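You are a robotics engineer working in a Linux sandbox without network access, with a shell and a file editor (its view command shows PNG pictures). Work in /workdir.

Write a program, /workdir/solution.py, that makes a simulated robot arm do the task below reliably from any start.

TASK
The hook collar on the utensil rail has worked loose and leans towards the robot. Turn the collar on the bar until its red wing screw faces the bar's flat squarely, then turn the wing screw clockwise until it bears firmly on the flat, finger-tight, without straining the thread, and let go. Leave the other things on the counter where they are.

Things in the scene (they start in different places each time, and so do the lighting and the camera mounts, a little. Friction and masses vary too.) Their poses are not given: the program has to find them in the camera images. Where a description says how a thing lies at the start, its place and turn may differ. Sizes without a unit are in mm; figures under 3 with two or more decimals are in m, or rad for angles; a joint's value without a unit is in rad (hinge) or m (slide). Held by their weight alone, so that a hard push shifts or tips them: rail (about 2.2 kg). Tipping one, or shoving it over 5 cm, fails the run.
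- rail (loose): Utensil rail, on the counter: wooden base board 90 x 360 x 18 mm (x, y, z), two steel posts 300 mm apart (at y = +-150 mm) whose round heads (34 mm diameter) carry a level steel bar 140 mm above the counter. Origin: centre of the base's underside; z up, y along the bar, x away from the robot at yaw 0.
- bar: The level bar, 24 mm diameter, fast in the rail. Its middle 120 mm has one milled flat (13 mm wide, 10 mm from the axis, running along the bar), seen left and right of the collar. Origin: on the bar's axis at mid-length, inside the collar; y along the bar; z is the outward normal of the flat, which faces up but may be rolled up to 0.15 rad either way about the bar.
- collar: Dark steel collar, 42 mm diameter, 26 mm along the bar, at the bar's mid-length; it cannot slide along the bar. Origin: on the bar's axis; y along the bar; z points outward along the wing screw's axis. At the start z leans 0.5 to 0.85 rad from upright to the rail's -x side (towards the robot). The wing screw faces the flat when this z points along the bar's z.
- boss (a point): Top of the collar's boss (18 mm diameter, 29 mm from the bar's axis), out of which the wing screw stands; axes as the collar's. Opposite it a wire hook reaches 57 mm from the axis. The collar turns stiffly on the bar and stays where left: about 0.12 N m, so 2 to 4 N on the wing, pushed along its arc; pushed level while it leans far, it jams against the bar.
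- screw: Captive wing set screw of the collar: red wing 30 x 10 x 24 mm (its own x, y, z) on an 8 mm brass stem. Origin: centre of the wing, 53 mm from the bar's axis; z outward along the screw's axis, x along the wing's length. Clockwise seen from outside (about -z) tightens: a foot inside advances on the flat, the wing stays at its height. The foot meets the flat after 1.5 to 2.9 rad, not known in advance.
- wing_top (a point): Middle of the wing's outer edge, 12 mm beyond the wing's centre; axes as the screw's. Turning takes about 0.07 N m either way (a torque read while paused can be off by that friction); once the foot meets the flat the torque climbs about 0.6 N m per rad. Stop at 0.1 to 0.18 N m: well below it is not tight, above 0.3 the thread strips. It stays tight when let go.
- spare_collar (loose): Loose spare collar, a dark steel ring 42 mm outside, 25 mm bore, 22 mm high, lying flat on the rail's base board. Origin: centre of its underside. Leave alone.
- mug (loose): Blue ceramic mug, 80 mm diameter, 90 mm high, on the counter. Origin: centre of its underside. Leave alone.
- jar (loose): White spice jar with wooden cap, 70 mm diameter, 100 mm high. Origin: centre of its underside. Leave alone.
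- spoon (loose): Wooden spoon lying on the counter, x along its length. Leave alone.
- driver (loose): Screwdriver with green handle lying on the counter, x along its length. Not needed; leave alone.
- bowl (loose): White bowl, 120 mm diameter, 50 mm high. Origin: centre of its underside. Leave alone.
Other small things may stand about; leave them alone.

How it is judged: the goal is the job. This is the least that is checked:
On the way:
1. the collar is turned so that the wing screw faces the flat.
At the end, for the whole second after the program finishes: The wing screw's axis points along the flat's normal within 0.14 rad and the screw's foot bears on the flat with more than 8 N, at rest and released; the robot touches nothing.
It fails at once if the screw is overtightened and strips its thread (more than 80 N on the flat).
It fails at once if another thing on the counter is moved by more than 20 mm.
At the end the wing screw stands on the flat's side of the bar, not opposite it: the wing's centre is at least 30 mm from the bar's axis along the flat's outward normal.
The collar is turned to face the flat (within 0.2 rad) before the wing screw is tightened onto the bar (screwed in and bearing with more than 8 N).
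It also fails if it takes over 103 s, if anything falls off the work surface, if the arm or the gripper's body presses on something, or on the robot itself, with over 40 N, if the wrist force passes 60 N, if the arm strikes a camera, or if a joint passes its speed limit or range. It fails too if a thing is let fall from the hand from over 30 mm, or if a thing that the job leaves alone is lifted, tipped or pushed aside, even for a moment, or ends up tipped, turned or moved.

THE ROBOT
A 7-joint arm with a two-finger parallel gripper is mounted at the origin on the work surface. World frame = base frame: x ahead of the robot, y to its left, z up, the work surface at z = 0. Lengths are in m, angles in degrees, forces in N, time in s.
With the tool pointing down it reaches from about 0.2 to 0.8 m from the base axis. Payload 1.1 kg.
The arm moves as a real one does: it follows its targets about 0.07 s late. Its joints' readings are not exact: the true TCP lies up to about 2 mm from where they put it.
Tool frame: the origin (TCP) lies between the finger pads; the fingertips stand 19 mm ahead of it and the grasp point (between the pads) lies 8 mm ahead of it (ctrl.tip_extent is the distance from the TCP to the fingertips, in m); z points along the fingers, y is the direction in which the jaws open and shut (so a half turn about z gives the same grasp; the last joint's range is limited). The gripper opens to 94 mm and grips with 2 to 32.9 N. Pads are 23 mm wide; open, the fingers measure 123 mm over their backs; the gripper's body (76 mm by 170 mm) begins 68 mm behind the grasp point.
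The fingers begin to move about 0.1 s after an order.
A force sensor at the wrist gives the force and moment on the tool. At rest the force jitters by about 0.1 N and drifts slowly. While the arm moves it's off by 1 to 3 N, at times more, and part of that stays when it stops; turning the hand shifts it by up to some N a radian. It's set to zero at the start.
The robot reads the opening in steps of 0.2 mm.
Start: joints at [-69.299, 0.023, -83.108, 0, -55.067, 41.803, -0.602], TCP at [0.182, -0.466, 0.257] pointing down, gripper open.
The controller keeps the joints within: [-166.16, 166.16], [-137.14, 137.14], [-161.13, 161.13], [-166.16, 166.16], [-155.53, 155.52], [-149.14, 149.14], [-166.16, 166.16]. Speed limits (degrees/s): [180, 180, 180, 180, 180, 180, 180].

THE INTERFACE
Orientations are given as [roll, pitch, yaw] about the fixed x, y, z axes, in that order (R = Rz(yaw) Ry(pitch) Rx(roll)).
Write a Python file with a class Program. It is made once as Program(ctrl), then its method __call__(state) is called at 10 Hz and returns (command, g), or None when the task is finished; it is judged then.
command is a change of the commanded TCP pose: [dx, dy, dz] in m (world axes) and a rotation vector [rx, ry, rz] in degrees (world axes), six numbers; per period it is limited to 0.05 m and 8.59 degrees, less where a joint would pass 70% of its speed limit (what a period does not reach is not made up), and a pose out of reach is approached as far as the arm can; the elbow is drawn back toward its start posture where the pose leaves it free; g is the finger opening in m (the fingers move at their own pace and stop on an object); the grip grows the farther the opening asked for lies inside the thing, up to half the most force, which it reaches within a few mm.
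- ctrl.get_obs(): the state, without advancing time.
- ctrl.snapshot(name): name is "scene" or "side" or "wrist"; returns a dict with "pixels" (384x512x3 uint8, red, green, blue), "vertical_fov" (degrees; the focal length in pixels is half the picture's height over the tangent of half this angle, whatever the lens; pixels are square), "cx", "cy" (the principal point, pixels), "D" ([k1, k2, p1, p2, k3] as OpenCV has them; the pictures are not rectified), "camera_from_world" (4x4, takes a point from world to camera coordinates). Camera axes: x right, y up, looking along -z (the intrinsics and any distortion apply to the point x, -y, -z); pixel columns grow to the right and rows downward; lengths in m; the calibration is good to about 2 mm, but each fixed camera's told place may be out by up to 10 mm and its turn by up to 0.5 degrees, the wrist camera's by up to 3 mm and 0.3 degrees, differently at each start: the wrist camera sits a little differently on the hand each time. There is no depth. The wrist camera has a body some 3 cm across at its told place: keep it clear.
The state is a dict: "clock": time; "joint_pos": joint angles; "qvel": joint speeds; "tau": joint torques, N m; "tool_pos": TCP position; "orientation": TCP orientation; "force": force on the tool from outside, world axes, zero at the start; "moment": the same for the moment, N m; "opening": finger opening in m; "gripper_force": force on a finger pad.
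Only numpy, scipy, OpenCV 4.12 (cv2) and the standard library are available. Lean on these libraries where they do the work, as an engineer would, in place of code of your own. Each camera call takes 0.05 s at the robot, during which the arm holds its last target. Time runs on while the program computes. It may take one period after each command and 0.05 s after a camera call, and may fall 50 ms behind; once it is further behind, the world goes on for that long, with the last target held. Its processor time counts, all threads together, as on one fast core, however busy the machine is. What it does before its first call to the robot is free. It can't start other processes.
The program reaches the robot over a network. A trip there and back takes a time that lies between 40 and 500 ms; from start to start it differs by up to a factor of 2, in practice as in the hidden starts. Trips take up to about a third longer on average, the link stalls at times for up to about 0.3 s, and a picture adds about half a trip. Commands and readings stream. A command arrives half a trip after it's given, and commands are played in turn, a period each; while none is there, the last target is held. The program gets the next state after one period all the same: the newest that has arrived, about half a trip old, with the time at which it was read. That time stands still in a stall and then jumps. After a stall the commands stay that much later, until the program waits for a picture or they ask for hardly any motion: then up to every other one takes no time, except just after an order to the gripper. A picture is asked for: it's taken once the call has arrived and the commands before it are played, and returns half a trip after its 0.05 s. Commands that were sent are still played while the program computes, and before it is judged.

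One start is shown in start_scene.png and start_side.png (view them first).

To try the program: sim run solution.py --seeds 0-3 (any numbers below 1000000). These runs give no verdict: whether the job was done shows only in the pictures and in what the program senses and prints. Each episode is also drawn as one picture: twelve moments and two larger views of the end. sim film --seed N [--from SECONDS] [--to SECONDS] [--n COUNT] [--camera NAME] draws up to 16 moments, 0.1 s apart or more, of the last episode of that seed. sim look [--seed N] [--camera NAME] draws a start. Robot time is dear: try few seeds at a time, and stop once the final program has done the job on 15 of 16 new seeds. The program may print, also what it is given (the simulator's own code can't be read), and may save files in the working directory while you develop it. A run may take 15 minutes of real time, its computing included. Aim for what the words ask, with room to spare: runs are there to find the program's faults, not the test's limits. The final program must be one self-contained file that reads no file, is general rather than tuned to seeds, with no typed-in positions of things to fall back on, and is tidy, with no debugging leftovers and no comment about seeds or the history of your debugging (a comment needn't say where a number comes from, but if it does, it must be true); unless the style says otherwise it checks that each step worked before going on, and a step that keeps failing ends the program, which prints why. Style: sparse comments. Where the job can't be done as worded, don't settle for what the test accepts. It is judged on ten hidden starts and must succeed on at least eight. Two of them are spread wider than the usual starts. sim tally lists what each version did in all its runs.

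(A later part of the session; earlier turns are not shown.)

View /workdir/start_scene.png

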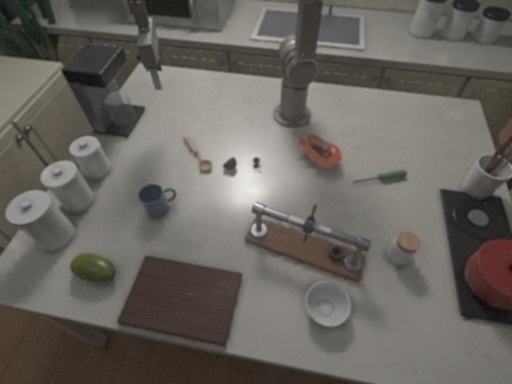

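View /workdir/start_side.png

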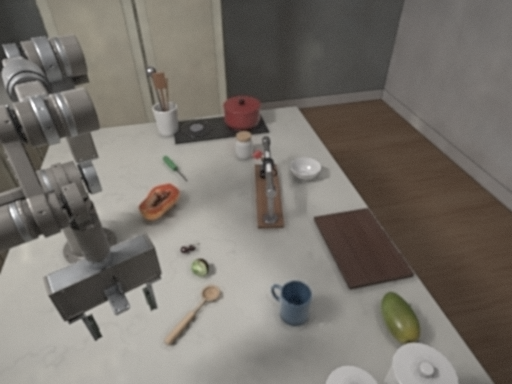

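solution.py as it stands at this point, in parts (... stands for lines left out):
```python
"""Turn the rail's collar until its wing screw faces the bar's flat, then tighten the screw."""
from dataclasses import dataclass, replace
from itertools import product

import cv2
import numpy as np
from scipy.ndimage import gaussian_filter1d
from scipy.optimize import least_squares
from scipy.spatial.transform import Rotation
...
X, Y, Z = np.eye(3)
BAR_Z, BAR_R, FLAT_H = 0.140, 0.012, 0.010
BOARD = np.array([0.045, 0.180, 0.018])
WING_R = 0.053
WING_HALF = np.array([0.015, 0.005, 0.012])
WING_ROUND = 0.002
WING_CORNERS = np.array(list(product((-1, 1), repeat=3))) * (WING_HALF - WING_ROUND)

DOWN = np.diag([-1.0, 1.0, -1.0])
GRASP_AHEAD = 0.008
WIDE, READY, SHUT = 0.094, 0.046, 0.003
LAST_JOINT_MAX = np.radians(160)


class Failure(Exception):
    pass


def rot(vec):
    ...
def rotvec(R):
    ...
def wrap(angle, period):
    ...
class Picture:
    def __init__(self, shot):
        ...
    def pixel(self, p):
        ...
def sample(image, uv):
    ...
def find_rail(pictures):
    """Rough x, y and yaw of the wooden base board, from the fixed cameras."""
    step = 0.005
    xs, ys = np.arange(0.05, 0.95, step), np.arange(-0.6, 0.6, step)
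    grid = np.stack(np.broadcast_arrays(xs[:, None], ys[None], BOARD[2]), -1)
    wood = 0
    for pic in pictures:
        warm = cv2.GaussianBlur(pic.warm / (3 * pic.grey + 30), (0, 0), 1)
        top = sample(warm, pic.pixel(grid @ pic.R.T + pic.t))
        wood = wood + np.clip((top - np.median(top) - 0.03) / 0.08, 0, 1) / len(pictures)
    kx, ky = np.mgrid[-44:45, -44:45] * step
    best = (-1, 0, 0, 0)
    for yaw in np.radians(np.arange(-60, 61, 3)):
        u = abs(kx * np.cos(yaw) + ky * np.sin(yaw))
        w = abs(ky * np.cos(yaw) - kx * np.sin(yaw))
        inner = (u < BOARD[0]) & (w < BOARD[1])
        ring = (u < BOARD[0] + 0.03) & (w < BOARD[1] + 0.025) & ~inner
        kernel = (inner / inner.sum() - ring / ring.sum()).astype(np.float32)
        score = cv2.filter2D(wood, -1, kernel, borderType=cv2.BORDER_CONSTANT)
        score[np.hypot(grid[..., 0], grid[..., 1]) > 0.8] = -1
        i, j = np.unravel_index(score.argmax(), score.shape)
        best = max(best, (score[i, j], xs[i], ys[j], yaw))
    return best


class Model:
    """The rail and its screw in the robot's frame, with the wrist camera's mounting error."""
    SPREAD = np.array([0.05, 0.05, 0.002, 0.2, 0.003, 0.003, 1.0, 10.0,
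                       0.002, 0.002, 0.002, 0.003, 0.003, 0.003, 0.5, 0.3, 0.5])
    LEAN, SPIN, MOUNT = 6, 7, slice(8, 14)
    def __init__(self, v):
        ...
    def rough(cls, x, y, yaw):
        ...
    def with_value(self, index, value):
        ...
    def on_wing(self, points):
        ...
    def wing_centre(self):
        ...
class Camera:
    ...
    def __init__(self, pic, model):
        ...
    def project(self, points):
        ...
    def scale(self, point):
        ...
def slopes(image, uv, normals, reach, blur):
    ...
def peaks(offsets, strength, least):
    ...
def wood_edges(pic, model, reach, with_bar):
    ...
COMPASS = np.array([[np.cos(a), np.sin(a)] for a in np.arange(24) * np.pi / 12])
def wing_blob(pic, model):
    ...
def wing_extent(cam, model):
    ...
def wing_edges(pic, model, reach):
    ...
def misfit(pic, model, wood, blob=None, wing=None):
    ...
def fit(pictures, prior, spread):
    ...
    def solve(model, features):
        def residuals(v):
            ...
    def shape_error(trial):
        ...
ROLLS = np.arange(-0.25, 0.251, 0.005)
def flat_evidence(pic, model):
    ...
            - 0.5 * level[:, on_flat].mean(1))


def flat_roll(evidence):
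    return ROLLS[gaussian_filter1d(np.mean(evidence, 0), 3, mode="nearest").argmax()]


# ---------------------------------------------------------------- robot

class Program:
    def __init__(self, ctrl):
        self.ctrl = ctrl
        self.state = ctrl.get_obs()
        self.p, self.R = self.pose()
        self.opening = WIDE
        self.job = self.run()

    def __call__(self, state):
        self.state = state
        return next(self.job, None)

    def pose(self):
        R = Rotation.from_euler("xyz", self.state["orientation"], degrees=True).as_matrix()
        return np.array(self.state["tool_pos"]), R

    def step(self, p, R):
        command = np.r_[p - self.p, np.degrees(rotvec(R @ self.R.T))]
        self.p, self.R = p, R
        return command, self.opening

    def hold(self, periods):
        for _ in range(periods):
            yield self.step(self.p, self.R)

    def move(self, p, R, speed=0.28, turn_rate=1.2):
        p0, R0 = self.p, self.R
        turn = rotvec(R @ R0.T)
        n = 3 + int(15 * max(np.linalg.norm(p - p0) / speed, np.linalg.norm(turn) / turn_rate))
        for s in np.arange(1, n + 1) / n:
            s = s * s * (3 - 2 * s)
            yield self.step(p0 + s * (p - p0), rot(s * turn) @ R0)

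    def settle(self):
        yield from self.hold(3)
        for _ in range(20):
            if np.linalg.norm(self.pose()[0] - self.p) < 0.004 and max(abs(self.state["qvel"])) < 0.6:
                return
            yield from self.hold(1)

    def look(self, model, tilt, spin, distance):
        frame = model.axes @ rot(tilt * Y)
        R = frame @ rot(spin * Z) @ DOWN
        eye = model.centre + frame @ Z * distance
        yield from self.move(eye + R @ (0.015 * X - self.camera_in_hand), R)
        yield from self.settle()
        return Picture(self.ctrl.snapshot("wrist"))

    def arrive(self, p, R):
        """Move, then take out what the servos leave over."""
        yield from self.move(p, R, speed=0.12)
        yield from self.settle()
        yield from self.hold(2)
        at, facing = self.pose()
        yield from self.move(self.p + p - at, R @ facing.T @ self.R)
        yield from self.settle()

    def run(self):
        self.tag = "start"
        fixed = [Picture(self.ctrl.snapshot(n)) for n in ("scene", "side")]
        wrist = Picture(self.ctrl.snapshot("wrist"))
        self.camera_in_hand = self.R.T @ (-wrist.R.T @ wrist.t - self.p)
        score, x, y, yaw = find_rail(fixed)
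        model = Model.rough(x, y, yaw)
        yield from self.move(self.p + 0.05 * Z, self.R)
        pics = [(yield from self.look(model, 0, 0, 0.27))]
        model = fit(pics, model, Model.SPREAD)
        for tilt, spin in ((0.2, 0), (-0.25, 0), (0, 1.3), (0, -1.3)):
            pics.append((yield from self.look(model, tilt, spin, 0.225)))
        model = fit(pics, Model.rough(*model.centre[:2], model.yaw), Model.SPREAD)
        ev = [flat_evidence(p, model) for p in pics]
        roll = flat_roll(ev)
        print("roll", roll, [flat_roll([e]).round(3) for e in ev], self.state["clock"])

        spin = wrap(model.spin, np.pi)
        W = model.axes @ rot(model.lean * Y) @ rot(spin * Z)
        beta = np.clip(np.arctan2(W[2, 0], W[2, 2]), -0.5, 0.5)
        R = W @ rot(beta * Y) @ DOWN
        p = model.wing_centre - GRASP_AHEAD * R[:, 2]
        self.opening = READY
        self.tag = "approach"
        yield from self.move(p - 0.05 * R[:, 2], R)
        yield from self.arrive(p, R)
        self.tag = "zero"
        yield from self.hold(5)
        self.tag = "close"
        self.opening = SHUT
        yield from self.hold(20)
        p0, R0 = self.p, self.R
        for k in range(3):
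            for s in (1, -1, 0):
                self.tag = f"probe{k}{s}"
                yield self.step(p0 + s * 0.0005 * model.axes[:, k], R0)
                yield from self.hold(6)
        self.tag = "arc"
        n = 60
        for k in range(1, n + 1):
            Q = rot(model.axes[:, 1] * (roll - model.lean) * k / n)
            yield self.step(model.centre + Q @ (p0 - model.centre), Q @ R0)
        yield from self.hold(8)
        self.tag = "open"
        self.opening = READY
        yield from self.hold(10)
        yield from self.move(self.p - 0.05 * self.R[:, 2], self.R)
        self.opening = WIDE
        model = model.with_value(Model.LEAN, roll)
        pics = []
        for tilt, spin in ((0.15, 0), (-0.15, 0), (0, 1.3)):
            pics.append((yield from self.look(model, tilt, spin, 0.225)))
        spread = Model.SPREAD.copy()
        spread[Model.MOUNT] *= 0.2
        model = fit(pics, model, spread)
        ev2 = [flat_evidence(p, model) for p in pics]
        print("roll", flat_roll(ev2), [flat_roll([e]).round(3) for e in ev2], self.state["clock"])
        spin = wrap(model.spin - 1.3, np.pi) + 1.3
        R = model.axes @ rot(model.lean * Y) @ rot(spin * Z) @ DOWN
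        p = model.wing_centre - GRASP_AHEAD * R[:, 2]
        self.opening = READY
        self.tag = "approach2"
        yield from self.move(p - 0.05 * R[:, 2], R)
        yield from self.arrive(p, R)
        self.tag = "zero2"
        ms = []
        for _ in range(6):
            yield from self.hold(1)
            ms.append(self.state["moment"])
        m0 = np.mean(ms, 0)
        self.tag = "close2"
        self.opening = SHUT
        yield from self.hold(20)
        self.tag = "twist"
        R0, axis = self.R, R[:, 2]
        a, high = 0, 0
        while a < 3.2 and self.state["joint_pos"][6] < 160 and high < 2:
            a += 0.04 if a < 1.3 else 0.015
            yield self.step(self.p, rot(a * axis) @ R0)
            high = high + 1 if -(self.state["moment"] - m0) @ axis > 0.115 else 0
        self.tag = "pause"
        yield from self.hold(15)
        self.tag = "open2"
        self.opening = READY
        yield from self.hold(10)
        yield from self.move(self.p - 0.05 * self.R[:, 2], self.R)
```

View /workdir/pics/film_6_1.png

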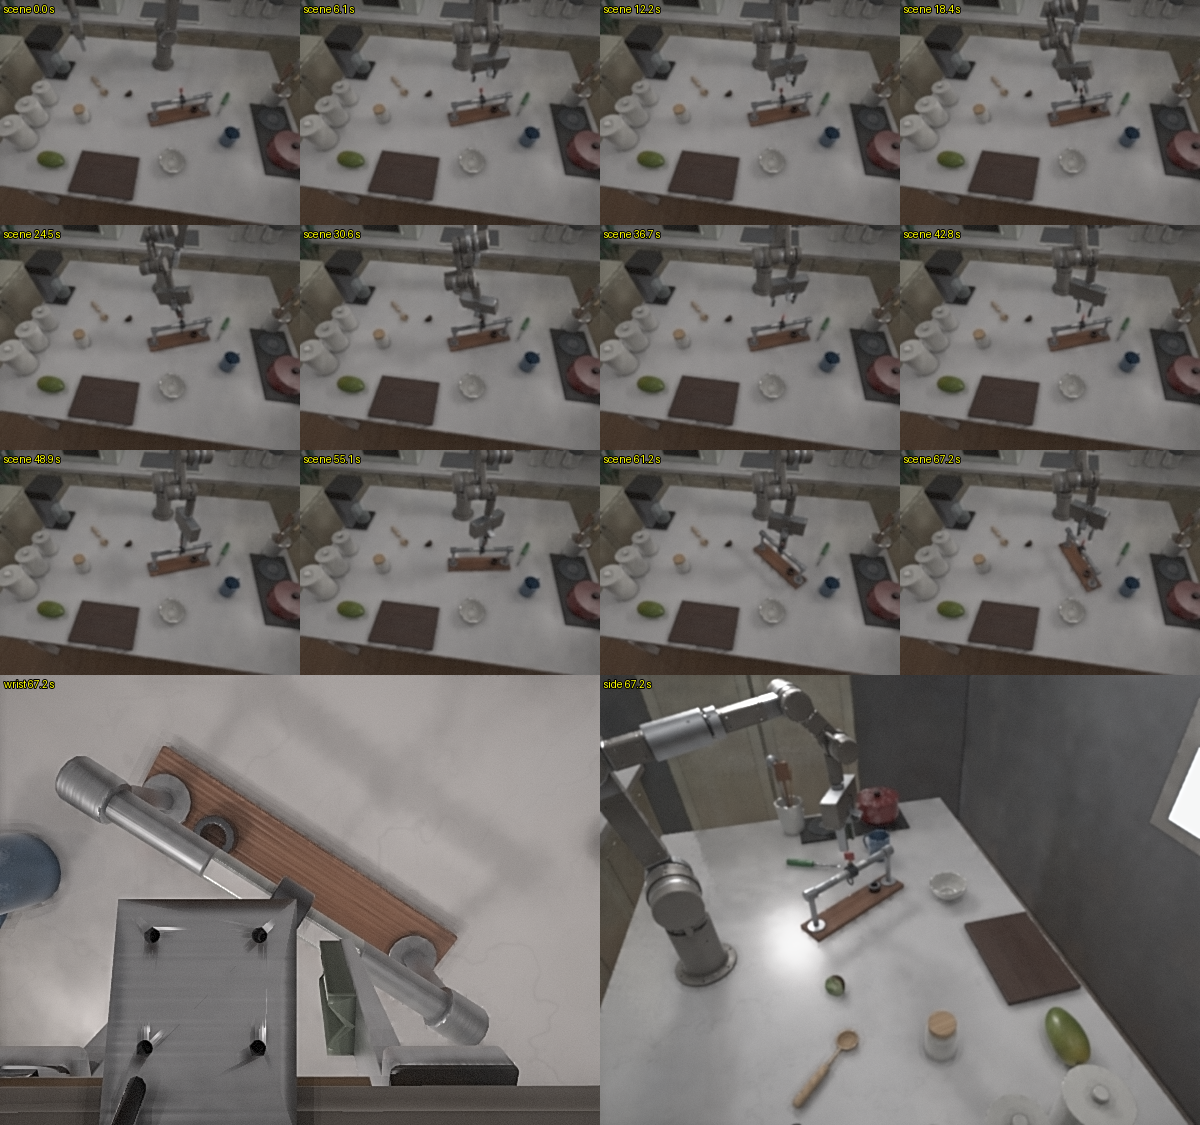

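```bash
cd /workdir; cat > j.py <<'E'
import pickle,sys,numpy as np
np.set_printoptions(precision=3,suppress=True,linewidth=220,floatmode='fixed',sign=' ')
L=pickle.load(open(f'd/r_{sys.argv[1]}.pkl','rb'))['log']
t0,t1,k=float(sys.argv[2]),float(sys.argv[3]),int(sys.argv[4])
q0=None
for st,p,R,g,tag in L[::k]:
    if t0<=st['clock']<=t1:
        if q0 is None:q0=st['joint_pos'];print(q0)
        print(f"{st['clock']:.1f} {tag[-9:]}",(st['joint_pos']-q0)[:6],st['tau'][:6].round(2),st['force'].round(1),((st['tool_pos']-p)*1000).round(2))
E
python3 j.py 0.09437 43.3 47.5 1;python3 j.py 0.09437 50 57 3; python3 j.py 0.09437 63.5 65.3 1; python3 j.py 0.09437 17 27 2
```

```text
[  15.924   -8.616  -97.610    0.085  -55.445   32.884 -142.053]
43.3 approach2 [ 0.000  0.000  0.000  0.000  0.000  0.000] [ 8.660 -3.230 10.380  1.170  2.560 -0.870] [-1.500  1.100 -0.100] [-0.160 -0.500  1.380]
43.4 approach2 [ 0.000  0.024 -0.073  0.002  0.047 -0.076] [ 8.650 -3.080 10.180  1.170  2.540 -0.850] [-1.200  0.800 -0.100] [ 0.020 -0.430  0.640]
43.5 approach2 [ 0.001  0.025 -0.073  0.000  0.053 -0.080] [ 8.620 -3.410 10.440  1.190  2.520 -0.850] [-1.100  1.000  0.000] [ 0.070 -0.420  0.640]
43.6 approach2 [ 0.000  0.024 -0.072  0.001  0.054 -0.081] [ 8.610 -3.610 10.540  1.210  2.530 -0.820] [-1.000  0.900  0.100] [ 0.090 -0.410  0.650]
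43.7 approach2 [ 0.001  0.024 -0.073  0.002  0.053 -0.082] [ 8.580 -3.780 10.580  1.220  2.540 -0.800] [-1.000  0.800 -0.200] [ 0.090 -0.510  0.800]
43.8 approach2 [ 0.000  0.025 -0.074  0.001  0.052 -0.081] [ 8.570 -3.960 10.640  1.210  2.560 -0.780] [-0.900  0.900 -0.100] [ 0.120 -0.720  1.100]
43.9 approach2 [-0.001  0.024 -0.073  0.001  0.054 -0.081] [ 9.500 -4.840  9.960  1.140  2.620 -0.890] [-0.900  0.800  0.100] [ 0.150 -0.830  1.280]
44.0 approach2 [ 0.013  0.024 -0.074  0.002  0.060 -0.130] [ 9.570 -6.610  8.580  0.850  2.650 -0.850] [-1.300  1.000  0.100] [ 0.380 -0.640  1.290]
44.1 approach2 [ 0.093  0.024 -0.161  0.002  0.110 -0.179] [ 8.590 -7.960  9.830  0.570  2.520 -0.870] [-1.200  0.900  0.000] [ 0.210 -0.030  0.610]
44.2 approach2 [ 0.123  0.024 -0.208  0.001  0.110 -0.194] [ 8.530 -8.810  9.880  0.350  2.520 -0.860] [-1.300  0.800  0.000] [-0.080  0.130  0.190]
44.3 zero2 [ 0.128  0.024 -0.210  0.001  0.110 -0.195] [ 8.480 -9.900  9.740  0.170  2.520 -0.860] [-1.200  0.900 -0.100] [-0.100  0.160  0.180]
44.4 zero2 [ 0.126  0.023 -0.210  0.002  0.110 -0.195] [  8.290 -11.030   9.750  -0.030   2.550  -0.850] [-1.200  0.900  0.100] [-0.100  0.150  0.180]
44.5 zero2 [ 0.127  0.024 -0.211  0.001  0.111 -0.193] [  8.080 -12.280   9.730  -0.230   2.550  -0.840] [-1.000  1.000  0.000] [-0.110  0.150  0.170]
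44.6 zero2 [ 0.126  0.025 -0.211  0.001  0.112 -0.195] [  7.930 -13.320   9.720  -0.420   2.560  -0.820] [-1.000  0.800  0.000] [-0.100  0.150  0.160]
44.7 zero2 [ 0.126  0.024 -0.211  0.001  0.110 -0.195] [  7.720 -14.590   9.710  -0.620   2.580  -0.810] [-1.000  0.900 -0.100] [-0.110  0.150  0.170]
44.8 zero2 [ 0.127  0.024 -0.211  0.002  0.111 -0.194] [  7.520 -15.770   9.700  -0.820   2.580  -0.800] [-1.200  1.000 -0.100] [-0.110  0.160  0.180]
44.9 close2 [ 0.127  0.024 -0.209  0.002  0.111 -0.195] [  7.350 -16.820   9.650  -0.990   2.600  -0.760] [-1.200  0.900 -0.300] [-0.100  0.160  0.190]
45.0 close2 [ 0.126  0.024 -0.211  0.002  0.112 -0.194] [  7.180 -18.010   9.630  -1.200   2.640  -0.730] [-1.100  0.900 -0.000] [-0.100  0.160  0.170]
45.1 close2 [ 0.127  0.024 -0.210  0.001  0.111 -0.193] [  6.960 -19.290   9.570  -1.420   2.680  -0.670] [-1.000  0.900 -0.000] [-0.110  0.150  0.170]
45.2 close2 [ 0.125  0.024 -0.210  0.002  0.111 -0.194] [  6.810 -20.390   9.520  -1.590   2.730  -0.620] [-1.100  0.700 -0.000] [-0.110  0.150  0.180]
45.3 close2 [ 0.127  0.024 -0.210  0.001  0.111 -0.193] [  6.620 -21.580   9.470  -1.780   2.780  -0.580] [-1.100  0.900 -0.100] [-0.110  0.150  0.180]
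45.4 close2 [ 0.125  0.025 -0.211 -0.002  0.109 -0.191] [  6.420 -22.870   9.400  -1.990   2.840  -0.530] [-1.400 -0.200  0.200] [-0.130  0.120  0.160]
45.5 close2 [ 0.127  0.024 -0.211 -0.011  0.110 -0.192] [  6.240 -24.070   9.340  -2.020   2.900  -0.490] [-1.600  0.900  0.100] [-0.100  0.080  0.170]
45.6 close2 [ 0.127  0.009 -0.220 -0.011  0.110 -0.195] [  6.060 -23.300  10.060  -2.210   2.890  -0.430] [-1.000  1.200 -2.800] [-0.130  0.060  0.210]
45.7 close2 [ 0.127 -0.034 -0.267 -0.010  0.151 -0.194] [  5.860 -23.120  10.860  -2.390   2.650  -0.370] [-0.900  1.100 -2.700] [-0.130  0.080  0.200]
45.8 close2 [ 0.127 -0.042 -0.273 -0.012  0.157 -0.196] [  5.690 -23.640  11.110  -2.530   2.660  -0.310] [-0.800  1.300 -3.400] [-0.120  0.060  0.220]
45.9 close2 [ 0.129 -0.043 -0.274 -0.015  0.155 -0.196] [  5.470 -23.870  11.560  -2.510   2.670  -0.240] [-0.700  1.800 -3.600] [-0.130  0.050  0.210]
46.0 close2 [ 0.128 -0.045 -0.275 -0.020  0.156 -0.197] [  5.270 -24.090  12.030  -2.750   2.670  -0.170] [-0.900  2.700 -4.000] [-0.110  0.020  0.230]
46.1 close2 [ 0.129 -0.045 -0.275 -0.020  0.157 -0.197] [  5.080 -24.270  12.440  -2.860   2.680  -0.090] [-0.900  2.700 -4.500] [-0.110  0.030  0.230]
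46.2 close2 [ 0.128 -0.048 -0.277 -0.021  0.156 -0.199] [  4.860 -24.450  12.890  -3.010   2.690  -0.010] [-0.800  2.700 -4.800] [-0.120  0.010  0.230]
46.3 close2 [ 0.128 -0.049 -0.278 -0.021  0.156 -0.198] [  4.660 -24.620  13.340  -3.140   2.700   0.090] [-0.900  2.700 -5.200] [-0.120  0.010  0.230]
46.4 close2 [ 0.131 -0.050 -0.277 -0.029  0.156 -0.199] [  4.440 -24.780  13.790  -3.160   2.690   0.170] [-0.900  4.100 -5.600] [-0.110 -0.020  0.250]
46.5 close2 [ 0.130 -0.050 -0.277 -0.027  0.156 -0.200] [  4.200 -24.930  14.270  -3.270   2.710   0.280] [-1.000  4.000 -5.800] [-0.100 -0.020  0.250]
46.6 close2 [ 0.130 -0.052 -0.278 -0.028  0.156 -0.199] [  3.990 -25.080  14.690  -3.390   2.710   0.370] [-0.800  3.900 -6.000] [-0.110 -0.020  0.250]
46.7 close2 [ 0.130 -0.053 -0.278 -0.027  0.156 -0.201] [  3.760 -25.210  15.150  -3.500   2.710   0.460] [-0.800  3.800 -6.400] [-0.100 -0.010  0.260]
46.8 close2 [ 0.130 -0.054 -0.279 -0.026  0.155 -0.201] [  3.530 -25.350  15.640  -3.620   2.680   0.570] [-0.700  3.800 -6.700] [-0.110 -0.010  0.260]
46.9 twist [ 0.129 -0.054 -0.279 -0.027  0.157 -0.201] [  3.320 -25.460  16.070  -3.700   2.640   0.670] [-0.800  4.000 -6.900] [-0.100 -0.010  0.260]
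47.0 twist [ 0.129 -0.056 -0.280 -0.090  0.151 -0.191] [  3.080 -25.470  16.530  -3.240   2.630   0.770] [-2.000  3.400 -6.600] [-0.070 -0.450  0.270]
47.1 twist [ 0.130 -0.057 -0.281 -0.097  0.151 -0.194] [  2.890 -25.590  16.970  -3.220   2.620   0.850] [-1.800  4.000 -7.200] [-0.050 -0.480  0.260]
47.2 twist [ 0.130 -0.057 -0.282 -0.097  0.151 -0.194] [  2.930 -25.610  16.940  -3.210   2.610   0.860] [-2.100  3.900 -6.500] [-0.060 -0.480  0.250]
47.3 twist [ 0.130 -0.058 -0.280 -0.096  0.151 -0.194] [  2.940 -25.620  16.960  -3.220   2.620   0.860] [-1.900  3.800 -6.600] [-0.050 -0.470  0.280]
47.4 twist [ 0.131 -0.058 -0.280 -0.096  0.153 -0.194] [  2.950 -25.630  16.960  -3.220   2.620   0.850] [-1.400  3.600 -6.800] [-0.040 -0.470  0.290]
[ 16.053  -8.674 -97.890  -0.015 -55.277  32.679 -70.197]
50.2 twist [ 0.000  0.000  0.000  0.000  0.000  0.000] [  3.300 -25.440  17.040  -3.340   2.620   0.970] [ 1.000  3.800 -7.900] [ 0.120 -0.460  0.310]
50.5 twist [ 0.000  0.002 -0.000 -0.002  0.003 -0.001] [  3.240 -25.490  17.770  -3.270   2.580   1.230] [ 0.900  3.800 -7.600] [ 0.140 -0.470  0.300]
50.8 twist [-0.001  0.001 -0.000 -0.035  0.013  0.063] [  3.120 -25.580  19.340  -2.800   2.340   1.140] [ 0.900  3.700 -7.600] [-0.030 -0.750  0.310]
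51.1 twist [-0.000  0.002 -0.002 -0.034  0.012  0.061] [  3.020 -25.660  20.860  -2.380   2.140   1.180] [ 0.900  4.100 -8.100] [-0.040 -0.740  0.290]
51.4 twist [-0.000  0.002 -0.000 -0.036  0.012  0.061] [  2.890 -25.700  22.350  -1.960   1.950   1.200] [ 1.000  4.100 -7.800] [-0.020 -0.750  0.300]
51.7 twist [-0.001  0.000 -0.000 -0.035  0.013  0.059] [  2.800 -25.750  23.960  -1.530   1.750   1.250] [ 1.000  3.900 -8.400] [-0.010 -0.740  0.310]
52.0 twist [-0.001  0.003 -0.001 -0.036  0.013  0.059] [  2.720 -25.750  25.470  -1.120   1.560   1.310] [ 0.700  3.300 -8.300] [-0.020 -0.750  0.290]
52.3 twist [-0.001  0.002  0.000 -0.037  0.014  0.059] [  2.630 -25.750  26.930  -0.700   1.360   1.410] [ 1.500  3.300 -8.400] [ 0.000 -0.750  0.300]
52.6 twist [-0.003  0.004  0.007 -0.042  0.010  0.100] [  2.570 -25.840  28.200  -0.190   1.190   0.930] [  1.000   1.600 -10.500] [-0.160 -0.850  0.340]
52.9 twist [-0.003  0.006  0.016 -0.042  0.005  0.104] [  2.550 -25.980  29.160   0.270   1.050   0.700] [  0.900   2.200 -13.500] [-0.160 -0.850  0.390]
53.2 twist [-0.003  0.008  0.019 -0.042  0.002  0.103] [  2.540 -26.140  29.670   0.740   0.930   0.420] [  1.200   1.900 -15.000] [-0.150 -0.850  0.400]
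53.5 twist [-0.002  0.011  0.023 -0.043 -0.002  0.113] [  2.510 -26.390  31.180   1.240   0.860   0.060] [  0.000   2.000 -15.700] [-0.200 -0.870  0.400]
53.8 twist [-0.002  0.011  0.039  0.034 -0.069  0.115] [  2.470 -26.640  31.670   0.980   1.420  -0.260] [ -0.500   1.600 -16.400] [-0.680 -0.470  0.430]
54.1 twist [-0.001  0.015  0.048  0.036 -0.072  0.115] [  2.430 -26.900  32.060   0.830   1.940  -0.620] [ -0.200   1.200 -19.300] [-0.650 -0.440  0.480]
54.4 twist [-0.004  0.013  0.047  0.035 -0.071  0.115] [  2.390 -27.220  32.540   0.650   2.450  -0.950] [ -0.200   1.200 -19.100] [-0.650 -0.470  0.480]
54.7 twist [-0.003  0.013  0.047  0.035 -0.073  0.110] [  2.360 -27.520  33.040   0.470   2.970  -1.160] [  0.000   1.200 -19.100] [-0.630 -0.460  0.490]
55.0 twist [-0.002  0.015  0.047  0.032 -0.072  0.073] [  2.290 -27.800  33.570   0.290   3.490  -1.060] [  0.300   2.100 -19.100] [-0.460 -0.410  0.480]
55.3 twist [-0.001  0.017  0.063  0.033 -0.075  0.076] [  2.250 -28.100  33.530   0.140   4.020  -1.040] [  0.500   1.800 -21.600] [-0.390 -0.380  0.600]
55.6 twist [-0.004  0.016  0.063  0.032 -0.075  0.075] [  2.190 -28.460  33.670  -0.010   4.580  -1.050] [  0.100   1.800 -21.600] [-0.380 -0.410  0.610]
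55.9 twist [-0.002  0.018  0.064  0.034 -0.004  0.075] [  2.120 -28.790  33.840  -0.150   4.380  -1.050] [  0.500   2.000 -22.000] [ 0.060 -0.250  0.700]
56.2 twist [-0.002  0.018  0.062  0.031  0.002  0.073] [  2.050 -29.090  34.020  -0.300   4.340  -1.050] [  1.000   1.400 -21.300] [ 0.110 -0.260  0.700]
56.5 twist [-0.003  0.017  0.063  0.032 -0.001  0.074] [  1.960 -29.380  34.220  -0.440   4.260  -1.030] [  0.600   1.200 -22.000] [ 0.100 -0.260  0.710]
56.8 twist [-0.003  0.016  0.065  0.031  0.000  0.075] [  1.860 -29.640  34.420  -0.580   4.190  -1.020] [  0.400   1.400 -21.300] [ 0.110 -0.270  0.730]
[ 16.049  -8.659 -97.827   0.017 -55.278  32.762  42.009]
63.5 pause [ 0.000  0.000  0.000  0.000  0.000  0.000] [ -4.230 -30.630  21.680  -2.150   2.640  -0.490] [  1.000   0.200 -20.200] [ 0.060 -0.290  0.720]
63.6 pause [ 0.001  0.001 -0.001 -0.001 -0.000 -0.001] [ -4.360 -30.610  21.780  -2.170   2.610  -0.490] [  0.900   0.300 -20.100] [ 0.050 -0.290  0.710]
63.7 pause [ 0.001 -0.000  0.001 -0.001  0.000 -0.001] [ -4.480 -30.590  21.900  -2.180   2.600  -0.480] [  0.900   0.200 -20.100] [ 0.060 -0.290  0.730]
63.8 pause [ 0.001 -0.001  0.000 -0.000 -0.001 -0.001] [ -4.640 -30.550  22.030  -2.190   2.580  -0.480] [  1.000   0.200 -20.100] [ 0.050 -0.280  0.730]
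63.9 pause [ 0.001  0.001  0.000 -0.001 -0.000 -0.000] [ -4.780 -30.530  22.130  -2.200   2.540  -0.460] [  1.000   0.400 -20.100] [ 0.060 -0.280  0.720]
64.0 pause [-0.000 -0.001 -0.001 -0.000 -0.001 -0.001] [ -4.920 -30.500  22.260  -2.190   2.530  -0.460] [  1.100   0.200 -20.200] [ 0.050 -0.290  0.720]
64.1 pause [ 0.000  0.001 -0.000  0.001 -0.003 -0.001] [ -5.080 -30.490  22.380  -2.210   2.500  -0.470] [  1.000   0.200 -20.000] [ 0.040 -0.290  0.710]
64.2 pause [ 0.002  0.000  0.000 -0.002 -0.001 -0.001] [ -5.210 -30.440  22.480  -2.080   2.480  -0.460] [  0.900   0.400 -20.100] [ 0.060 -0.290  0.720]
64.3 open2 [ 0.002 -0.001  0.002 -0.038  0.002 -0.003] [ -5.370 -30.400  22.600  -1.930   2.450  -0.440] [  0.900   0.800 -19.000] [ 0.160 -0.500  0.760]
64.4 open2 [ 0.001 -0.003  0.003 -0.038  0.001 -0.002] [ -5.510 -30.370  22.690  -1.920   2.430  -0.440] [  0.900   0.800 -18.900] [ 0.160 -0.520  0.780]
64.5 open2 [ 0.002 -0.002  0.002 -0.038  0.002 -0.003] [ -5.660 -30.310  22.800  -1.920   2.390  -0.420] [  1.000   0.800 -19.000] [ 0.160 -0.500  0.770]
64.6 open2 [ 0.002 -0.152  0.089 -0.038  0.045 -0.016] [ -5.800 -20.240  21.300  -1.910   2.170  -0.390] [ 0.900  0.700  0.300] [ 1.160 -0.220  2.790]
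64.7 open2 [ 0.001 -0.228  0.089 -0.039  0.045 -0.015] [ -5.790 -21.520  21.830  -1.920   2.160  -0.400] [ 0.600  0.700  0.300] [ 1.220 -0.210  3.410]
64.8 open2 [ 0.001 -0.234  0.089 -0.036  0.046 -0.013] [ -5.790 -22.060  21.840  -1.920   2.160  -0.400] [ 0.500  0.800  0.200] [ 1.230 -0.200  3.460]
64.9 open2 [ 0.001 -0.235  0.090 -0.039  0.044 -0.014] [ -5.810 -22.040  21.840  -1.920   2.160  -0.390] [ 0.400  0.700  0.000] [ 1.230 -0.210  3.470]
65.0 open2 [ 0.001 -0.234  0.089 -0.038  0.044 -0.015] [ -5.780 -22.050  21.820  -1.920   2.160  -0.400] [ 0.500  0.700  0.200] [ 1.220 -0.210  3.450]
65.1 open2 [ 0.001 -0.234  0.091 -0.038  0.044 -0.014] [ -5.790 -22.060  21.830  -1.930   2.160  -0.410] [ 0.500  0.600 -0.000] [ 1.230 -0.210  3.470]
65.2 open2 [ 0.002 -0.235  0.090 -0.037  0.045 -0.013] [ -5.770 -22.060  21.830  -1.910   2.170  -0.400] [ 0.600  0.700  0.000] [ 1.220 -0.190  3.470]
[  -4.884  -19.559 -111.294   22.915  -56.813   26.766    8.694]
17.2 approach [ 0.000  0.000  0.000  0.000  0.000  0.000] [ 7.400  0.740 11.080  2.540  2.050 -0.920] [ 0.200  0.500  0.100] [ 0.070 -0.310  0.730]
17.4 approach [ 0.000  0.000 -0.001 -0.001 -0.001 -0.020] [ 6.850  1.810 11.750  2.590  1.710 -0.920] [ 0.300  0.500 -0.100] [ 0.200 -0.510  1.150]
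17.6 approach [ 0.000  0.063 -0.001  0.001  0.000 -0.025] [ 6.510  1.480 12.570  2.840  1.390 -0.960] [ 0.100  0.700  0.000] [ 0.160 -0.500  0.720]
17.8 zero [-0.002  0.120  0.000  0.070 -0.000 -0.025] [ 6.030  1.570 13.490  2.470  0.910 -1.110] [ 0.200  0.900  0.000] [ 0.150 -0.090  0.500]
18.0 zero [-0.000  0.120 -0.001  0.070  0.000 -0.064] [ 5.570  1.610 14.480  2.320  0.380 -0.930] [ 0.400  1.000  0.100] [ 0.320 -0.100  0.500]
18.2 zero [-0.001  0.119 -0.001  0.069 -0.001 -0.064] [ 5.050  1.780 15.610  2.100 -0.280 -1.050] [ 0.300  0.800  0.000] [ 0.320 -0.110  0.510]
18.4 close [ 0.000  0.120 -0.000  0.070 -0.082 -0.096] [ 4.540  2.090 16.720  1.900 -0.140 -0.940] [ 0.400  0.700  0.200] [-0.060 -0.010  0.410]
18.6 close [-0.001  0.120 -0.000  0.069 -0.117 -0.096] [ 3.990  2.500 18.010  1.690 -0.160 -1.000] [ 0.200  0.800  0.100] [-0.290  0.010  0.360]
18.8 close [-0.005  0.120 -0.002  0.055 -0.133 -0.104] [ 3.480  2.980 19.280  1.530 -0.230 -1.030] [-0.400 -2.500 -0.500] [-0.370 -0.090  0.290]
19.0 close [-0.004  0.121 -0.001  0.055 -0.145 -0.119] [ 2.980  3.590 20.700  1.410 -0.160 -0.960] [-0.100 -2.800 -0.200] [-0.370 -0.070  0.280]
19.2 close [-0.004  0.126  0.002  0.057 -0.162 -0.136] [ 2.470  2.750 22.150  1.290 -0.230 -0.960] [-0.500 -3.400  1.600] [-0.380 -0.050  0.260]
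19.4 close [-0.005  0.184  0.056  0.054 -0.200 -0.131] [ 1.960  1.860 21.810  1.170 -0.050 -1.020] [-0.800 -3.800  0.900] [-0.380 -0.060  0.270]
19.6 close [-0.003  0.192  0.064  0.052 -0.206 -0.133] [ 1.430  1.120 22.250  1.070  0.000 -1.140] [-0.800 -3.600  0.200] [-0.370 -0.050  0.280]
19.8 close [-0.005  0.190  0.066  0.051 -0.206 -0.133] [ 0.850  0.000 22.690  0.940  0.050 -1.290] [-0.700 -3.500 -0.900] [-0.350 -0.070  0.310]
20.0 close [-0.004  0.190  0.071  0.051 -0.209 -0.140] [ 0.330 -0.990 23.090  0.840  0.060 -1.380] [-1.200 -3.100 -1.000] [-0.310 -0.070  0.340]
20.2 close [-0.005  0.192  0.074  0.053 -0.219 -0.154] [-0.270 -1.990 23.450  0.750  0.290 -1.360] [-1.300 -3.000 -1.700] [-0.290 -0.060  0.350]
20.4 probe01 [-0.003  0.194  0.080  0.051 -0.244 -0.182] [-0.840 -2.950 23.770  0.650  0.420 -1.300] [-0.900 -3.000 -2.500] [-0.760 -0.220  0.360]
20.6 probe01 [-0.002  0.196  0.094  0.051 -0.247 -0.182] [-0.070  0.310 25.430  0.550  0.920 -1.280] [-0.300 -1.800 -5.900] [-0.680 -0.220  0.470]
20.8 probe01 [-0.003  0.211  0.110  0.051 -0.249 -0.179] [ 0.010 -0.560 25.850  0.460  1.240 -1.300] [-0.700 -1.700 -5.500] [-0.630 -0.230  0.500]
21.0 probe0-1 [-0.002  0.258  0.152  0.050 -0.257 -0.164] [ 0.140 -0.580 25.810  0.340  1.550 -1.330] [-2.500 -1.700 -4.700] [ 0.410  0.120  0.530]
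21.2 probe0-1 [-0.002  0.260  0.156  0.052 -0.259 -0.165] [-1.880 -6.860 23.840  0.250  1.520 -1.460] [-2.700 -1.600 -4.800] [ 0.420  0.130  0.550]
21.4 probe0-1 [-0.000  0.260  0.158  0.042 -0.258 -0.164] [ -3.060 -11.240  22.070   0.290   1.220  -1.730] [-2.300 -0.400 -4.400] [ 0.430  0.080  0.550]
21.6 probe0-1 [-0.001  0.260  0.157  0.044 -0.259 -0.165] [ -4.570 -16.180  20.380   0.260   1.050  -2.000] [-2.600 -0.500 -4.400] [ 0.420  0.090  0.550]
21.8 probe00 [-0.001  0.259  0.158  0.044 -0.286 -0.198] [ -6.050 -21.130  18.710   0.210   1.160  -1.940] [-2.300 -0.700 -3.700] [-0.060 -0.070  0.540]
22.0 probe00 [-0.001  0.259  0.158  0.043 -0.289 -0.201] [ -6.180 -21.800  18.750   0.160   1.480  -1.990] [-2.300 -0.600 -3.700] [-0.070 -0.070  0.530]
22.2 probe00 [ 0.001  0.223  0.146  0.041 -0.290 -0.228] [ -7.050 -22.400  18.140   0.110   1.660  -1.860] [ -1.000   1.200 -10.100] [ 0.010 -0.080  0.670]
22.4 probe11 [ 0.001  0.208  0.146  0.041 -0.290 -0.241] [ -7.820 -22.970  17.710   0.070   1.810  -1.770] [ -0.100   1.800 -11.700] [ 0.260 -0.560  0.790]
22.6 probe11 [ 0.002  0.194  0.144  0.035 -0.289 -0.257] [ -6.450 -23.710  16.940   0.200   1.910  -1.610] [  0.300   2.500 -12.900] [ 0.340 -0.600  0.860]
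22.8 probe11 [ 0.001  0.156  0.143 -0.028 -0.287 -0.281] [ -5.960 -23.640  16.200   0.720   2.020  -1.420] [  0.700   2.300 -13.400] [ 0.470 -1.020  0.970]
23.0 probe11 [ 0.002  0.153  0.145 -0.024 -0.285 -0.282] [ -5.190 -23.930  15.500   1.020   2.090  -1.240] [  0.900   2.300 -12.800] [ 0.500 -0.990  1.020]
23.2 probe1-1 [ 0.002  0.153  0.144 -0.026 -0.286 -0.283] [ -4.400 -24.190  14.770   1.360   2.140  -1.090] [  0.900   2.300 -12.700] [ 0.150 -0.070  1.000]
23.4 probe1-1 [ 0.001  0.155  0.145 -0.026 -0.285 -0.282] [ -9.190 -21.350  15.380   1.770   2.250  -0.480] [  0.900   2.300 -12.800] [ 0.160 -0.070  1.000]
23.6 probe1-1 [ 0.002  0.155  0.146 -0.026 -0.285 -0.283] [-11.140 -20.040  15.400   2.130   2.310  -0.070] [  0.700   2.400 -12.800] [ 0.160 -0.070  1.010]
23.8 probe10 [-0.090  0.153  0.144 -0.025 -0.288 -0.263] [ -9.380 -18.440  15.480   2.540   2.400   0.170] [  0.600   2.400 -12.100] [ 0.410 -1.170  0.990]
24.0 probe10 [-0.111  0.152  0.145 -0.025 -0.286 -0.247] [ -7.390 -18.100  15.110   2.870   2.420   0.190] [  0.900   2.400 -12.300] [ 0.400 -1.320  1.010]
24.2 probe10 [-0.110  0.153  0.145 -0.025 -0.286 -0.248] [ -6.130 -17.180  14.820   3.190   2.450   0.190] [  0.900   2.500 -12.100] [ 0.390 -1.310  1.000]
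24.4 probe10 [-0.112  0.153  0.145 -0.024 -0.286 -0.248] [ -4.530 -16.470  14.560   3.540   2.470   0.230] [  1.000   2.500 -12.300] [ 0.400 -1.320  1.010]
24.6 probe21 [-0.112  0.151  0.139 -0.023 -0.283 -0.251] [ -2.760 -15.690  14.960   3.880   2.460   0.270] [ 0.800  1.900 -9.900] [ 0.400 -1.310  0.480]
24.8 probe21 [-0.112  0.151  0.138 -0.014 -0.278 -0.243] [ -1.140 -15.720  15.840   4.040   2.240   0.550] [  1.600   1.000 -10.000] [ 0.390 -1.260  0.490]
25.0 probe21 [-0.113  0.150  0.137 -0.015 -0.275 -0.236] [  0.580 -15.290  16.480   4.300   2.050   0.660] [  2.400   1.200 -10.500] [ 0.370 -1.270  0.490]
25.2 probe2-1 [-0.113  0.152  0.135 -0.006 -0.275 -0.236] [  2.310 -14.920  17.150   4.460   1.860   0.830] [  2.100   0.000 -10.800] [ 0.360 -1.220  1.480]
25.4 probe2-1 [-0.115  0.152  0.137 -0.006 -0.276 -0.214] [  4.090 -13.370  16.080   4.720   1.870   0.530] [  2.000   0.200 -10.700] [ 0.260 -1.210  1.490]
25.6 probe2-1 [-0.114  0.153  0.135  0.004 -0.279 -0.211] [  5.860 -12.200  15.090   4.850   2.010  -0.060] [  1.500  -0.400 -11.100] [ 0.220 -1.140  1.480]
25.8 probe2-1 [-0.114  0.152  0.135  0.004 -0.277 -0.211] [  7.630 -10.900  14.230   5.050   2.060  -0.480] [  1.600  -0.300 -11.000] [ 0.230 -1.140  1.490]
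26.0 probe20 [-0.116  0.151  0.131  0.013 -0.275 -0.211] [ 9.480 -9.550 14.070  5.050  2.120 -0.890] [  1.400  -1.400 -10.400] [ 0.240 -1.100  0.990]
26.2 probe20 [-0.115  0.152  0.118  0.057 -0.278 -0.209] [11.160 -9.060 14.490  4.790  1.970 -0.950] [ 1.000 -1.400 -9.900] [ 0.150 -0.810  0.970]
26.4 probe20 [-0.049  0.151  0.118  0.054 -0.277 -0.210] [ 9.630 -8.120 14.660  4.670  1.870 -1.160] [  1.200  -1.900 -10.000] [ 0.030 -0.360  0.980]
26.6 arc [-0.019  0.151  0.119  0.054 -0.280 -0.220] [ 9.890 -7.170 14.890  4.540  1.800 -1.250] [ 0.800 -2.200 -9.600] [-0.470 -0.320  0.650]
26.8 arc [ 0.034  0.202  0.141  0.064 -0.271 -0.232] [ 12.130   4.930  24.690   3.060   1.670   0.130] [-0.400 -4.700  1.400] [-1.300 -0.250 -0.120]
27.0 arc [ 0.589  1.338  1.188 -0.212 -0.272  0.478] [ 9.530  0.010 24.430 -0.020  1.340  0.890] [ 0.900  0.500 -5.000] [-1.500  1.670 -0.380]
```

```bash
cd /workdir; python3 - <<'E'
s=open('solution.py').read()
head=s[:s.index('# ---------------------------------------------------------------- robot')]
head=head.replace('''WIDE, READY, SHUT = 0.094, 0.046, 0.003
LAST_JOINT_MAX = np.radians(160)
''','''WRIST_BEHIND = 0.28
WIDE, READY = 0.094, 0.046
PERIOD = 0.1

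FACING_GOOD, FACING_LIMIT = 0.035, 0.09
FREE_TURN, MOST_TURN = 1.3, 3.4
THREAD_STIFFNESS = 0.6
''').replace('from dataclasses import dataclass, replace\n','')
head=head.replace('''0.002, 0.002, 0.002, 0.003, 0.003, 0.003, 0.5''','''0.002, 0.002, 0.002, 0.003, 0.003, 0.001, 0.5''')
robot='''# ---------------------------------------------------------------- robot

def carry_poses(model, roll):
    """Hand pose on the wing, and the turn about the bar that brings the screw to the flat.

    The hand is pitched within the wing's plane so that the arm is neither folded nor stretched.
    """
    wing = model.axes @ rot(model.lean * Y) @ rot(wrap(model.spin, np.pi) * Z)
    turn = (roll - model.lean) * model.axes[:, 1]

    def strain(pitch):
        wrist = model.wing_centre - model.centre + WRIST_BEHIND * wing @ rot(pitch * Y) @ Z
        reach = [np.linalg.norm((model.centre + w)[:2]) for w in (wrist, rot(turn) @ wrist)]
        return max(abs(r - 0.52) for r in reach) + 0.1 * abs(pitch)

    return wing @ rot(min(np.linspace(-0.5, 0.5, 21), key=strain) * Y) @ DOWN, turn


class Program:
    def __init__(self, ctrl):
        self.ctrl = ctrl
        self.state = ctrl.get_obs()
        self.p, self.R = self.pose()
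        self.opening = WIDE
        self.at_wing = False
        self.rest_errors = []
        self.evidence = []
        self.job = self.run()

    def __call__(self, state):
        self.state = state
        return next(self.job, None)

    def pose(self):
        R = Rotation.from_euler("xyz", self.state["orientation"], degrees=True).as_matrix()
        return np.array(self.state["tool_pos"]), R

    def pose_error(self):
        p, R = self.pose()
        return np.r_[p - self.p, rotvec(self.R.T @ R)]

    def torque(self):
        return -self.state["moment"] @ self.pose()[1][:, 2]

    def step(self, p, R):
        command = np.r_[p - self.p, np.degrees(rotvec(R @ self.R.T))]
        self.p, self.R = p, R
        return command, self.opening

    def hold(self, periods):
        for _ in range(periods):
            yield self.step(self.p, self.R)

    def follow(self, path, duration, force_limit=None):
        force = np.array(self.state["force"])
        n = 3 + int(1.5 * duration / PERIOD)
        for s in np.arange(1, n + 1) / n:
            yield self.step(*path(s * s * (3 - 2 * s)))
            if force_limit and np.linalg.norm(self.state["force"] - force) > force_limit:
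                return False
        return True

    def move(self, p, R, speed=0.28, hop=0.0, force_limit=None):
        p0, R0 = self.p, self.R
        turn = rotvec(R @ R0.T)
        duration = max((np.linalg.norm(p - p0) + 2 * hop) / speed, np.linalg.norm(turn) / 1.2)

        def path(s):
            return p0 + s * (p - p0) + hop * np.sin(np.pi * s) * Z, rot(s * turn) @ R0

        return (yield from self.follow(path, duration, force_limit))

    def settle(self):
        """Wait for the arm to come to rest; False if it is not where it was sent."""
        yield from self.hold(3)
        for _ in range(15):
            error = abs(self.pose_error())
            there = max(error[:3]) < 0.003 and max(error[3:]) < 0.015
            if there and max(abs(self.state["qvel"])) < 0.6:
                break
            yield from self.hold(1)
        return there

    def go(self, p, R, hop=0.0):
        for _ in range(2):
            yield from self.move(p, R, hop=hop)
            if (yield from self.settle()):
                return
            self.p, self.R = self.pose()
        raise Failure("the arm cannot reach a pose it needs")

    def look(self, model, tilt, spin, distance=0.225):
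        frame = model.axes @ rot(tilt * Y)
        R = frame @ rot(spin * Z) @ DOWN
        eye = model.centre + frame @ Z * distance
        self.opening = WIDE
        yield from self.go(eye + R @ (0.015 * X - self.camera_in_hand), R)
        picture = Picture(self.ctrl.snapshot("wrist"))
        yield from self.hold(1)
        self.rest_errors.append(self.pose_error())
        return picture

    def rebase(self):
        """The commanded pose is never told: infer it from where the arm has been coming to rest."""
        error = np.median(self.rest_errors, 0)
        self.p, self.R = self.p + error[:3], self.R @ rot(error[3:])
        self.rest_errors = [e - error for e in self.rest_errors]

    def locate(self):
        for _ in range(3):
            score, x, y, yaw = find_rail([Picture(self.ctrl.snapshot(n)) for n in ("scene", "side")])
            if score < 0.2:
                continue
            model = Model.rough(x, y, yaw)
            if self.p[2] < 0.3:
                yield from self.move(np.r_[self.p[:2], 0.3], self.R)
            first = yield from self.look(model, 0, 0, 0.27)
            model = fit([first], model, Model.SPREAD)
            if model is not None:
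                return model, first
        raise Failure("the rail and its wing screw were not found")

    def measure(self, model, views, earlier=()):
        """Refit the model from new wrist views; the first survey also calibrates the camera."""
        spread = Model.SPREAD.copy()
        prior = model
        if self.evidence:
            spread[Model.MOUNT] *= 0.2
        else:
            prior = Model.rough(*model.centre[:2], model.yaw)
        for distance in (0.225, 0.25):
            pictures = list(earlier)
            for tilt, spin in views:
                pictures.append((yield from self.look(model, tilt, spin, distance)))
            fitted = fit(pictures, prior, spread)
            if fitted is not None:
                self.evidence += [flat_evidence(p, fitted) for p in pictures]
                print("DBG rolls", np.array([flat_roll([e]) for e in self.evidence]), self.state["clock"])
                self.rebase()
                return fitted, flat_roll(self.evidence)
        raise Failure("the wrist pictures do not match the rail")

    def reach_wing(self, model, R):
        p = model.wing_centre - GRASP_AHEAD * R[:, 2]
        self.opening = READY
        yield from self.go(p - 0.055 * R[:, 2], R, hop=0.02)
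        self.at_wing = True
        clear = yield from self.move(p, R, speed=0.08, force_limit=10)
        return clear and (yield from self.settle())

    def grip(self, squeeze):
        """Pinch the wing so lightly that the pads slip before the stiff arm can lift the rail."""
        thickness = 2 * WING_HALF[1]
        self.opening = thickness + 0.004
        yield from self.hold(3)
        self.opening = thickness - squeeze
        held = 0
        for _ in range(25):
            yield from self.hold(1)
            on_wing = abs(self.state["opening"] - thickness) < 0.002 and self.state["gripper_force"] > 1
            held = held + 1 if on_wing else 0
            if held == 3:
                return True
        return False

    def release(self):
        self.opening = READY
        for _ in range(25):
            yield from self.hold(1)
            if self.state["opening"] > READY - 0.004:
                return
        raise Failure("the gripper does not open")

    def withdraw(self):
        if self.at_wing:
            self.at_wing = False
            yield from self.release()
            yield from self.move(self.p - 0.055 * self.R[:, 2], self.R, speed=0.12)

    def turn_collar(self, model, roll):
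        R, turn = carry_poses(model, roll)
        if (yield from self.reach_wing(model, R)) and (yield from self.grip(0.0012)):
            arm = self.p - model.centre

            def path(s):
                return model.centre + rot(s * turn) @ (arm + 0.0008 * s * R[:, 2]), rot(s * turn) @ R

            yield from self.follow(path, np.linalg.norm(turn) / 0.25 + 0.5, force_limit=22)
            yield from self.settle()
        yield from self.withdraw()

    def twist(self, span, rate, zero, target):
        """Turn clockwise by up to span, never ordering more than would bring the torque to target.

        Only torques read in motion count. Returns them, and whether the target was reached.
        """
        p0, R0 = self.p, self.R
        ordered, read, allowed = 0.0, 0.0, 0.1
        torques, stops = [], []
        force = np.array(self.state["force"])
        idle = 0
        while idle < 25:
            previous = read
            read = ordered + self.pose_error()[5]
            if read - previous > 0.004:
                torques.append(self.torque() - zero)
                stops.append(read + (target - torques[-1]) / THREAD_STIFFNESS)
                allowed = np.mean(stops[-3:])
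            if np.linalg.norm(self.state["force"] - force) > 30:
                raise Failure("the hand is straining the rail")
            advance = np.clip(min(allowed, span) - ordered, 0, rate * PERIOD)
            if advance < 0.002:
                if ordered - read < 0.008:
                    return torques, allowed < span
                advance = 0
            idle = 0 if advance else idle + 1
            ordered += advance
            yield self.step(p0 + 0.0004 * ordered * R0[:, 2], R0 @ rot(ordered * Z))
        raise Failure("the hand does not follow its orders")

    def tighten(self, model):
        # Of the two equal grasps take the one that leaves the last joint more room to turn.
        neutral = np.arctan2(model.centre[1], model.centre[0]) - model.yaw
        spin = wrap(model.spin - neutral - 1.0, np.pi) + neutral + 1.0
        R = model.axes @ rot(model.lean * Y) @ rot(spin * Z) @ DOWN
        if not (yield from self.reach_wing(model, R)):
            return False
        readings = []
        for _ in range(8):
            yield from self.hold(1)
            readings.append(self.torque())
        zero = np.mean(readings)
        if not (yield from self.grip(0.001)):
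            return False

        torques, stopped = yield from self.twist(FREE_TURN, 0.35, zero, 0.16)
        if stopped:
            raise Failure("the screw binds before it can have met the flat")
        friction = np.median(torques)
        if np.radians(160 - self.state["joint_pos"][6]) < MOST_TURN - FREE_TURN:
            yield from self.release()
            for _ in range(2):
                yield from self.move(self.p, self.R @ rot(-np.pi / 2 * Z))
            if not ((yield from self.settle()) and (yield from self.grip(0.001))):
                raise Failure("the wing was lost when changing grip")

        target = np.clip(friction + 0.075, 0.14, 0.16)
        torques, stopped = yield from self.twist(MOST_TURN - FREE_TURN, 0.17, zero, target)
        final = np.mean(torques[-2:])
        print("DBG zero", round(zero, 3), "fric", round(friction, 3), "target", round(target, 3), len(torques), np.round(torques[-16:], 3))
        if not stopped or final < max(0.11, friction + 0.035):
            raise Failure(f"the screw did not come tight ({final:.3f} N m)")
        print(f"Tightened to {final:.3f} N m; turning freely took {friction:.3f} N m.")
        return True

    def work(self):
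        wrist = Picture(self.ctrl.snapshot("wrist"))
        self.camera_in_hand = self.R.T @ (-wrist.R.T @ wrist.t - self.p)
        model, first = yield from self.locate()
        model, roll = yield from self.measure(model, ((0.2, 0), (-0.25, 0), (0, 1.3), (0, -1.3)), [first])

        check_views = ((0.15, 0), (-0.15, 0), (0, 1.3))
        while abs(model.lean - roll) > FACING_GOOD and self.state["clock"] < 52:
            yield from self.turn_collar(model, roll)
            model, roll = yield from self.measure(model.with_value(Model.LEAN, roll), check_views)
            print(f"Collar turned to {model.lean - roll:+.3f} rad from the flat's normal.")
        if abs(model.lean - roll) > FACING_LIMIT:
            raise Failure("the collar could not be turned to face the flat")

        if not (yield from self.tighten(model)):
            yield from self.withdraw()
            model, roll = yield from self.measure(model, check_views)
            if abs(model.lean - roll) > FACING_LIMIT or not (yield from self.tighten(model)):
                raise Failure("the wing could not be gripped for tightening")
        yield from self.withdraw()

        if self.state["clock"] < 88:
            yield from self.move(self.p + 0.01 * Z, self.R)
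            model, roll = yield from self.measure(model, ((0, 0),))
            if abs(model.lean - roll) > FACING_LIMIT:
                raise Failure("the collar slipped off the flat's normal while tightening")
            print(f"Done; the screw stands {model.lean - roll:+.3f} rad from the flat's normal.")

    def run(self):
        try:
            yield from self.work()
        except Failure as reason:
            print(f"Giving up: {reason}.")
            try:
                yield from self.withdraw()
            except Failure as reason:
                print(f"Staying put: {reason}.")
        yield from self.hold(3)
'''
open('solution.py','w').write(head+robot)
E
cat solution.py wrap.txt > dev.py; sim run dev.py --seeds 1
```

```text
seed 1: ran (49.83 s, 0.12 s of it while the program computed)
  peaks (forces smoothed over 0.04 s; joint_speed as a share of its limit): {'wrist_N': 14.9, 'joint_speed': 0.53}
  printed:
    DBG fit [ 0.4402  0.135   0.139   0.3613 -0.0011  0.0006 -0.6479 -0.7161 -0.     -0.0002  0.001  -0.0006  0.0011  0.     -0.7525 -0.3434 -0.319 ] 30.0 0.33
    DBG fit [ 0.4421  0.1333  0.1408  0.3592 -0.0024 -0.0014 -0.6427 -0.7262 -0.0018  0.0004  0.0014 -0.0018  0.0001 -0.0018 -0.938  -0.2143 -0.7481] 21.6 0.57
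    DBG rolls [-0.055 -0.045 -0.025 -0.055 -0.045] 14.8583
    DBG fit [ 0.4424  0.1333  0.1406  0.3588 -0.0026 -0.0005 -0.0556 -0.7327 -0.0018  0.0002  0.0015 -0.0018  0.     -0.0018  0.0136 -0.2593 -0.6732] 20.0 0.77
    DBG rolls [-0.055 -0.045 -0.025 -0.055 -0.045 -0.06  -0.035 -0.04 ] 31.575
    Collar turned to -0.011 rad from the flat's normal.
    DBG zero 0.002 fric 0.069 target 0.144 35 [0.049 0.051 0.054 0.06  0.05  0.06  0.049 0.051 0.07  0.068 0.088 0.1   0.111 0.121 0.14  0.154]
    Tightened to 0.147 N m; turning freely took 0.069 N m.
    DBG fit [ 0.4423  0.1333  0.14    0.3594 -0.0021  0.     -0.0506  0.5029 -0.0018  0.0002  0.0015 -0.0018 -0.     -0.0018  0.7727 -0.3684 -0.5323] 29.0 0.47
    DBG rolls [-0.055 -0.045 -0.025 -0.055 -0.045 -0.06  -0.035 -0.04  -0.05 ] 48.1167
    Done; the screw stands -0.006 rad from the flat's normal.
    LOG 0.01207
seed 1 drawn, picture: /workdir/pics/film_7_1.png
1 run
```

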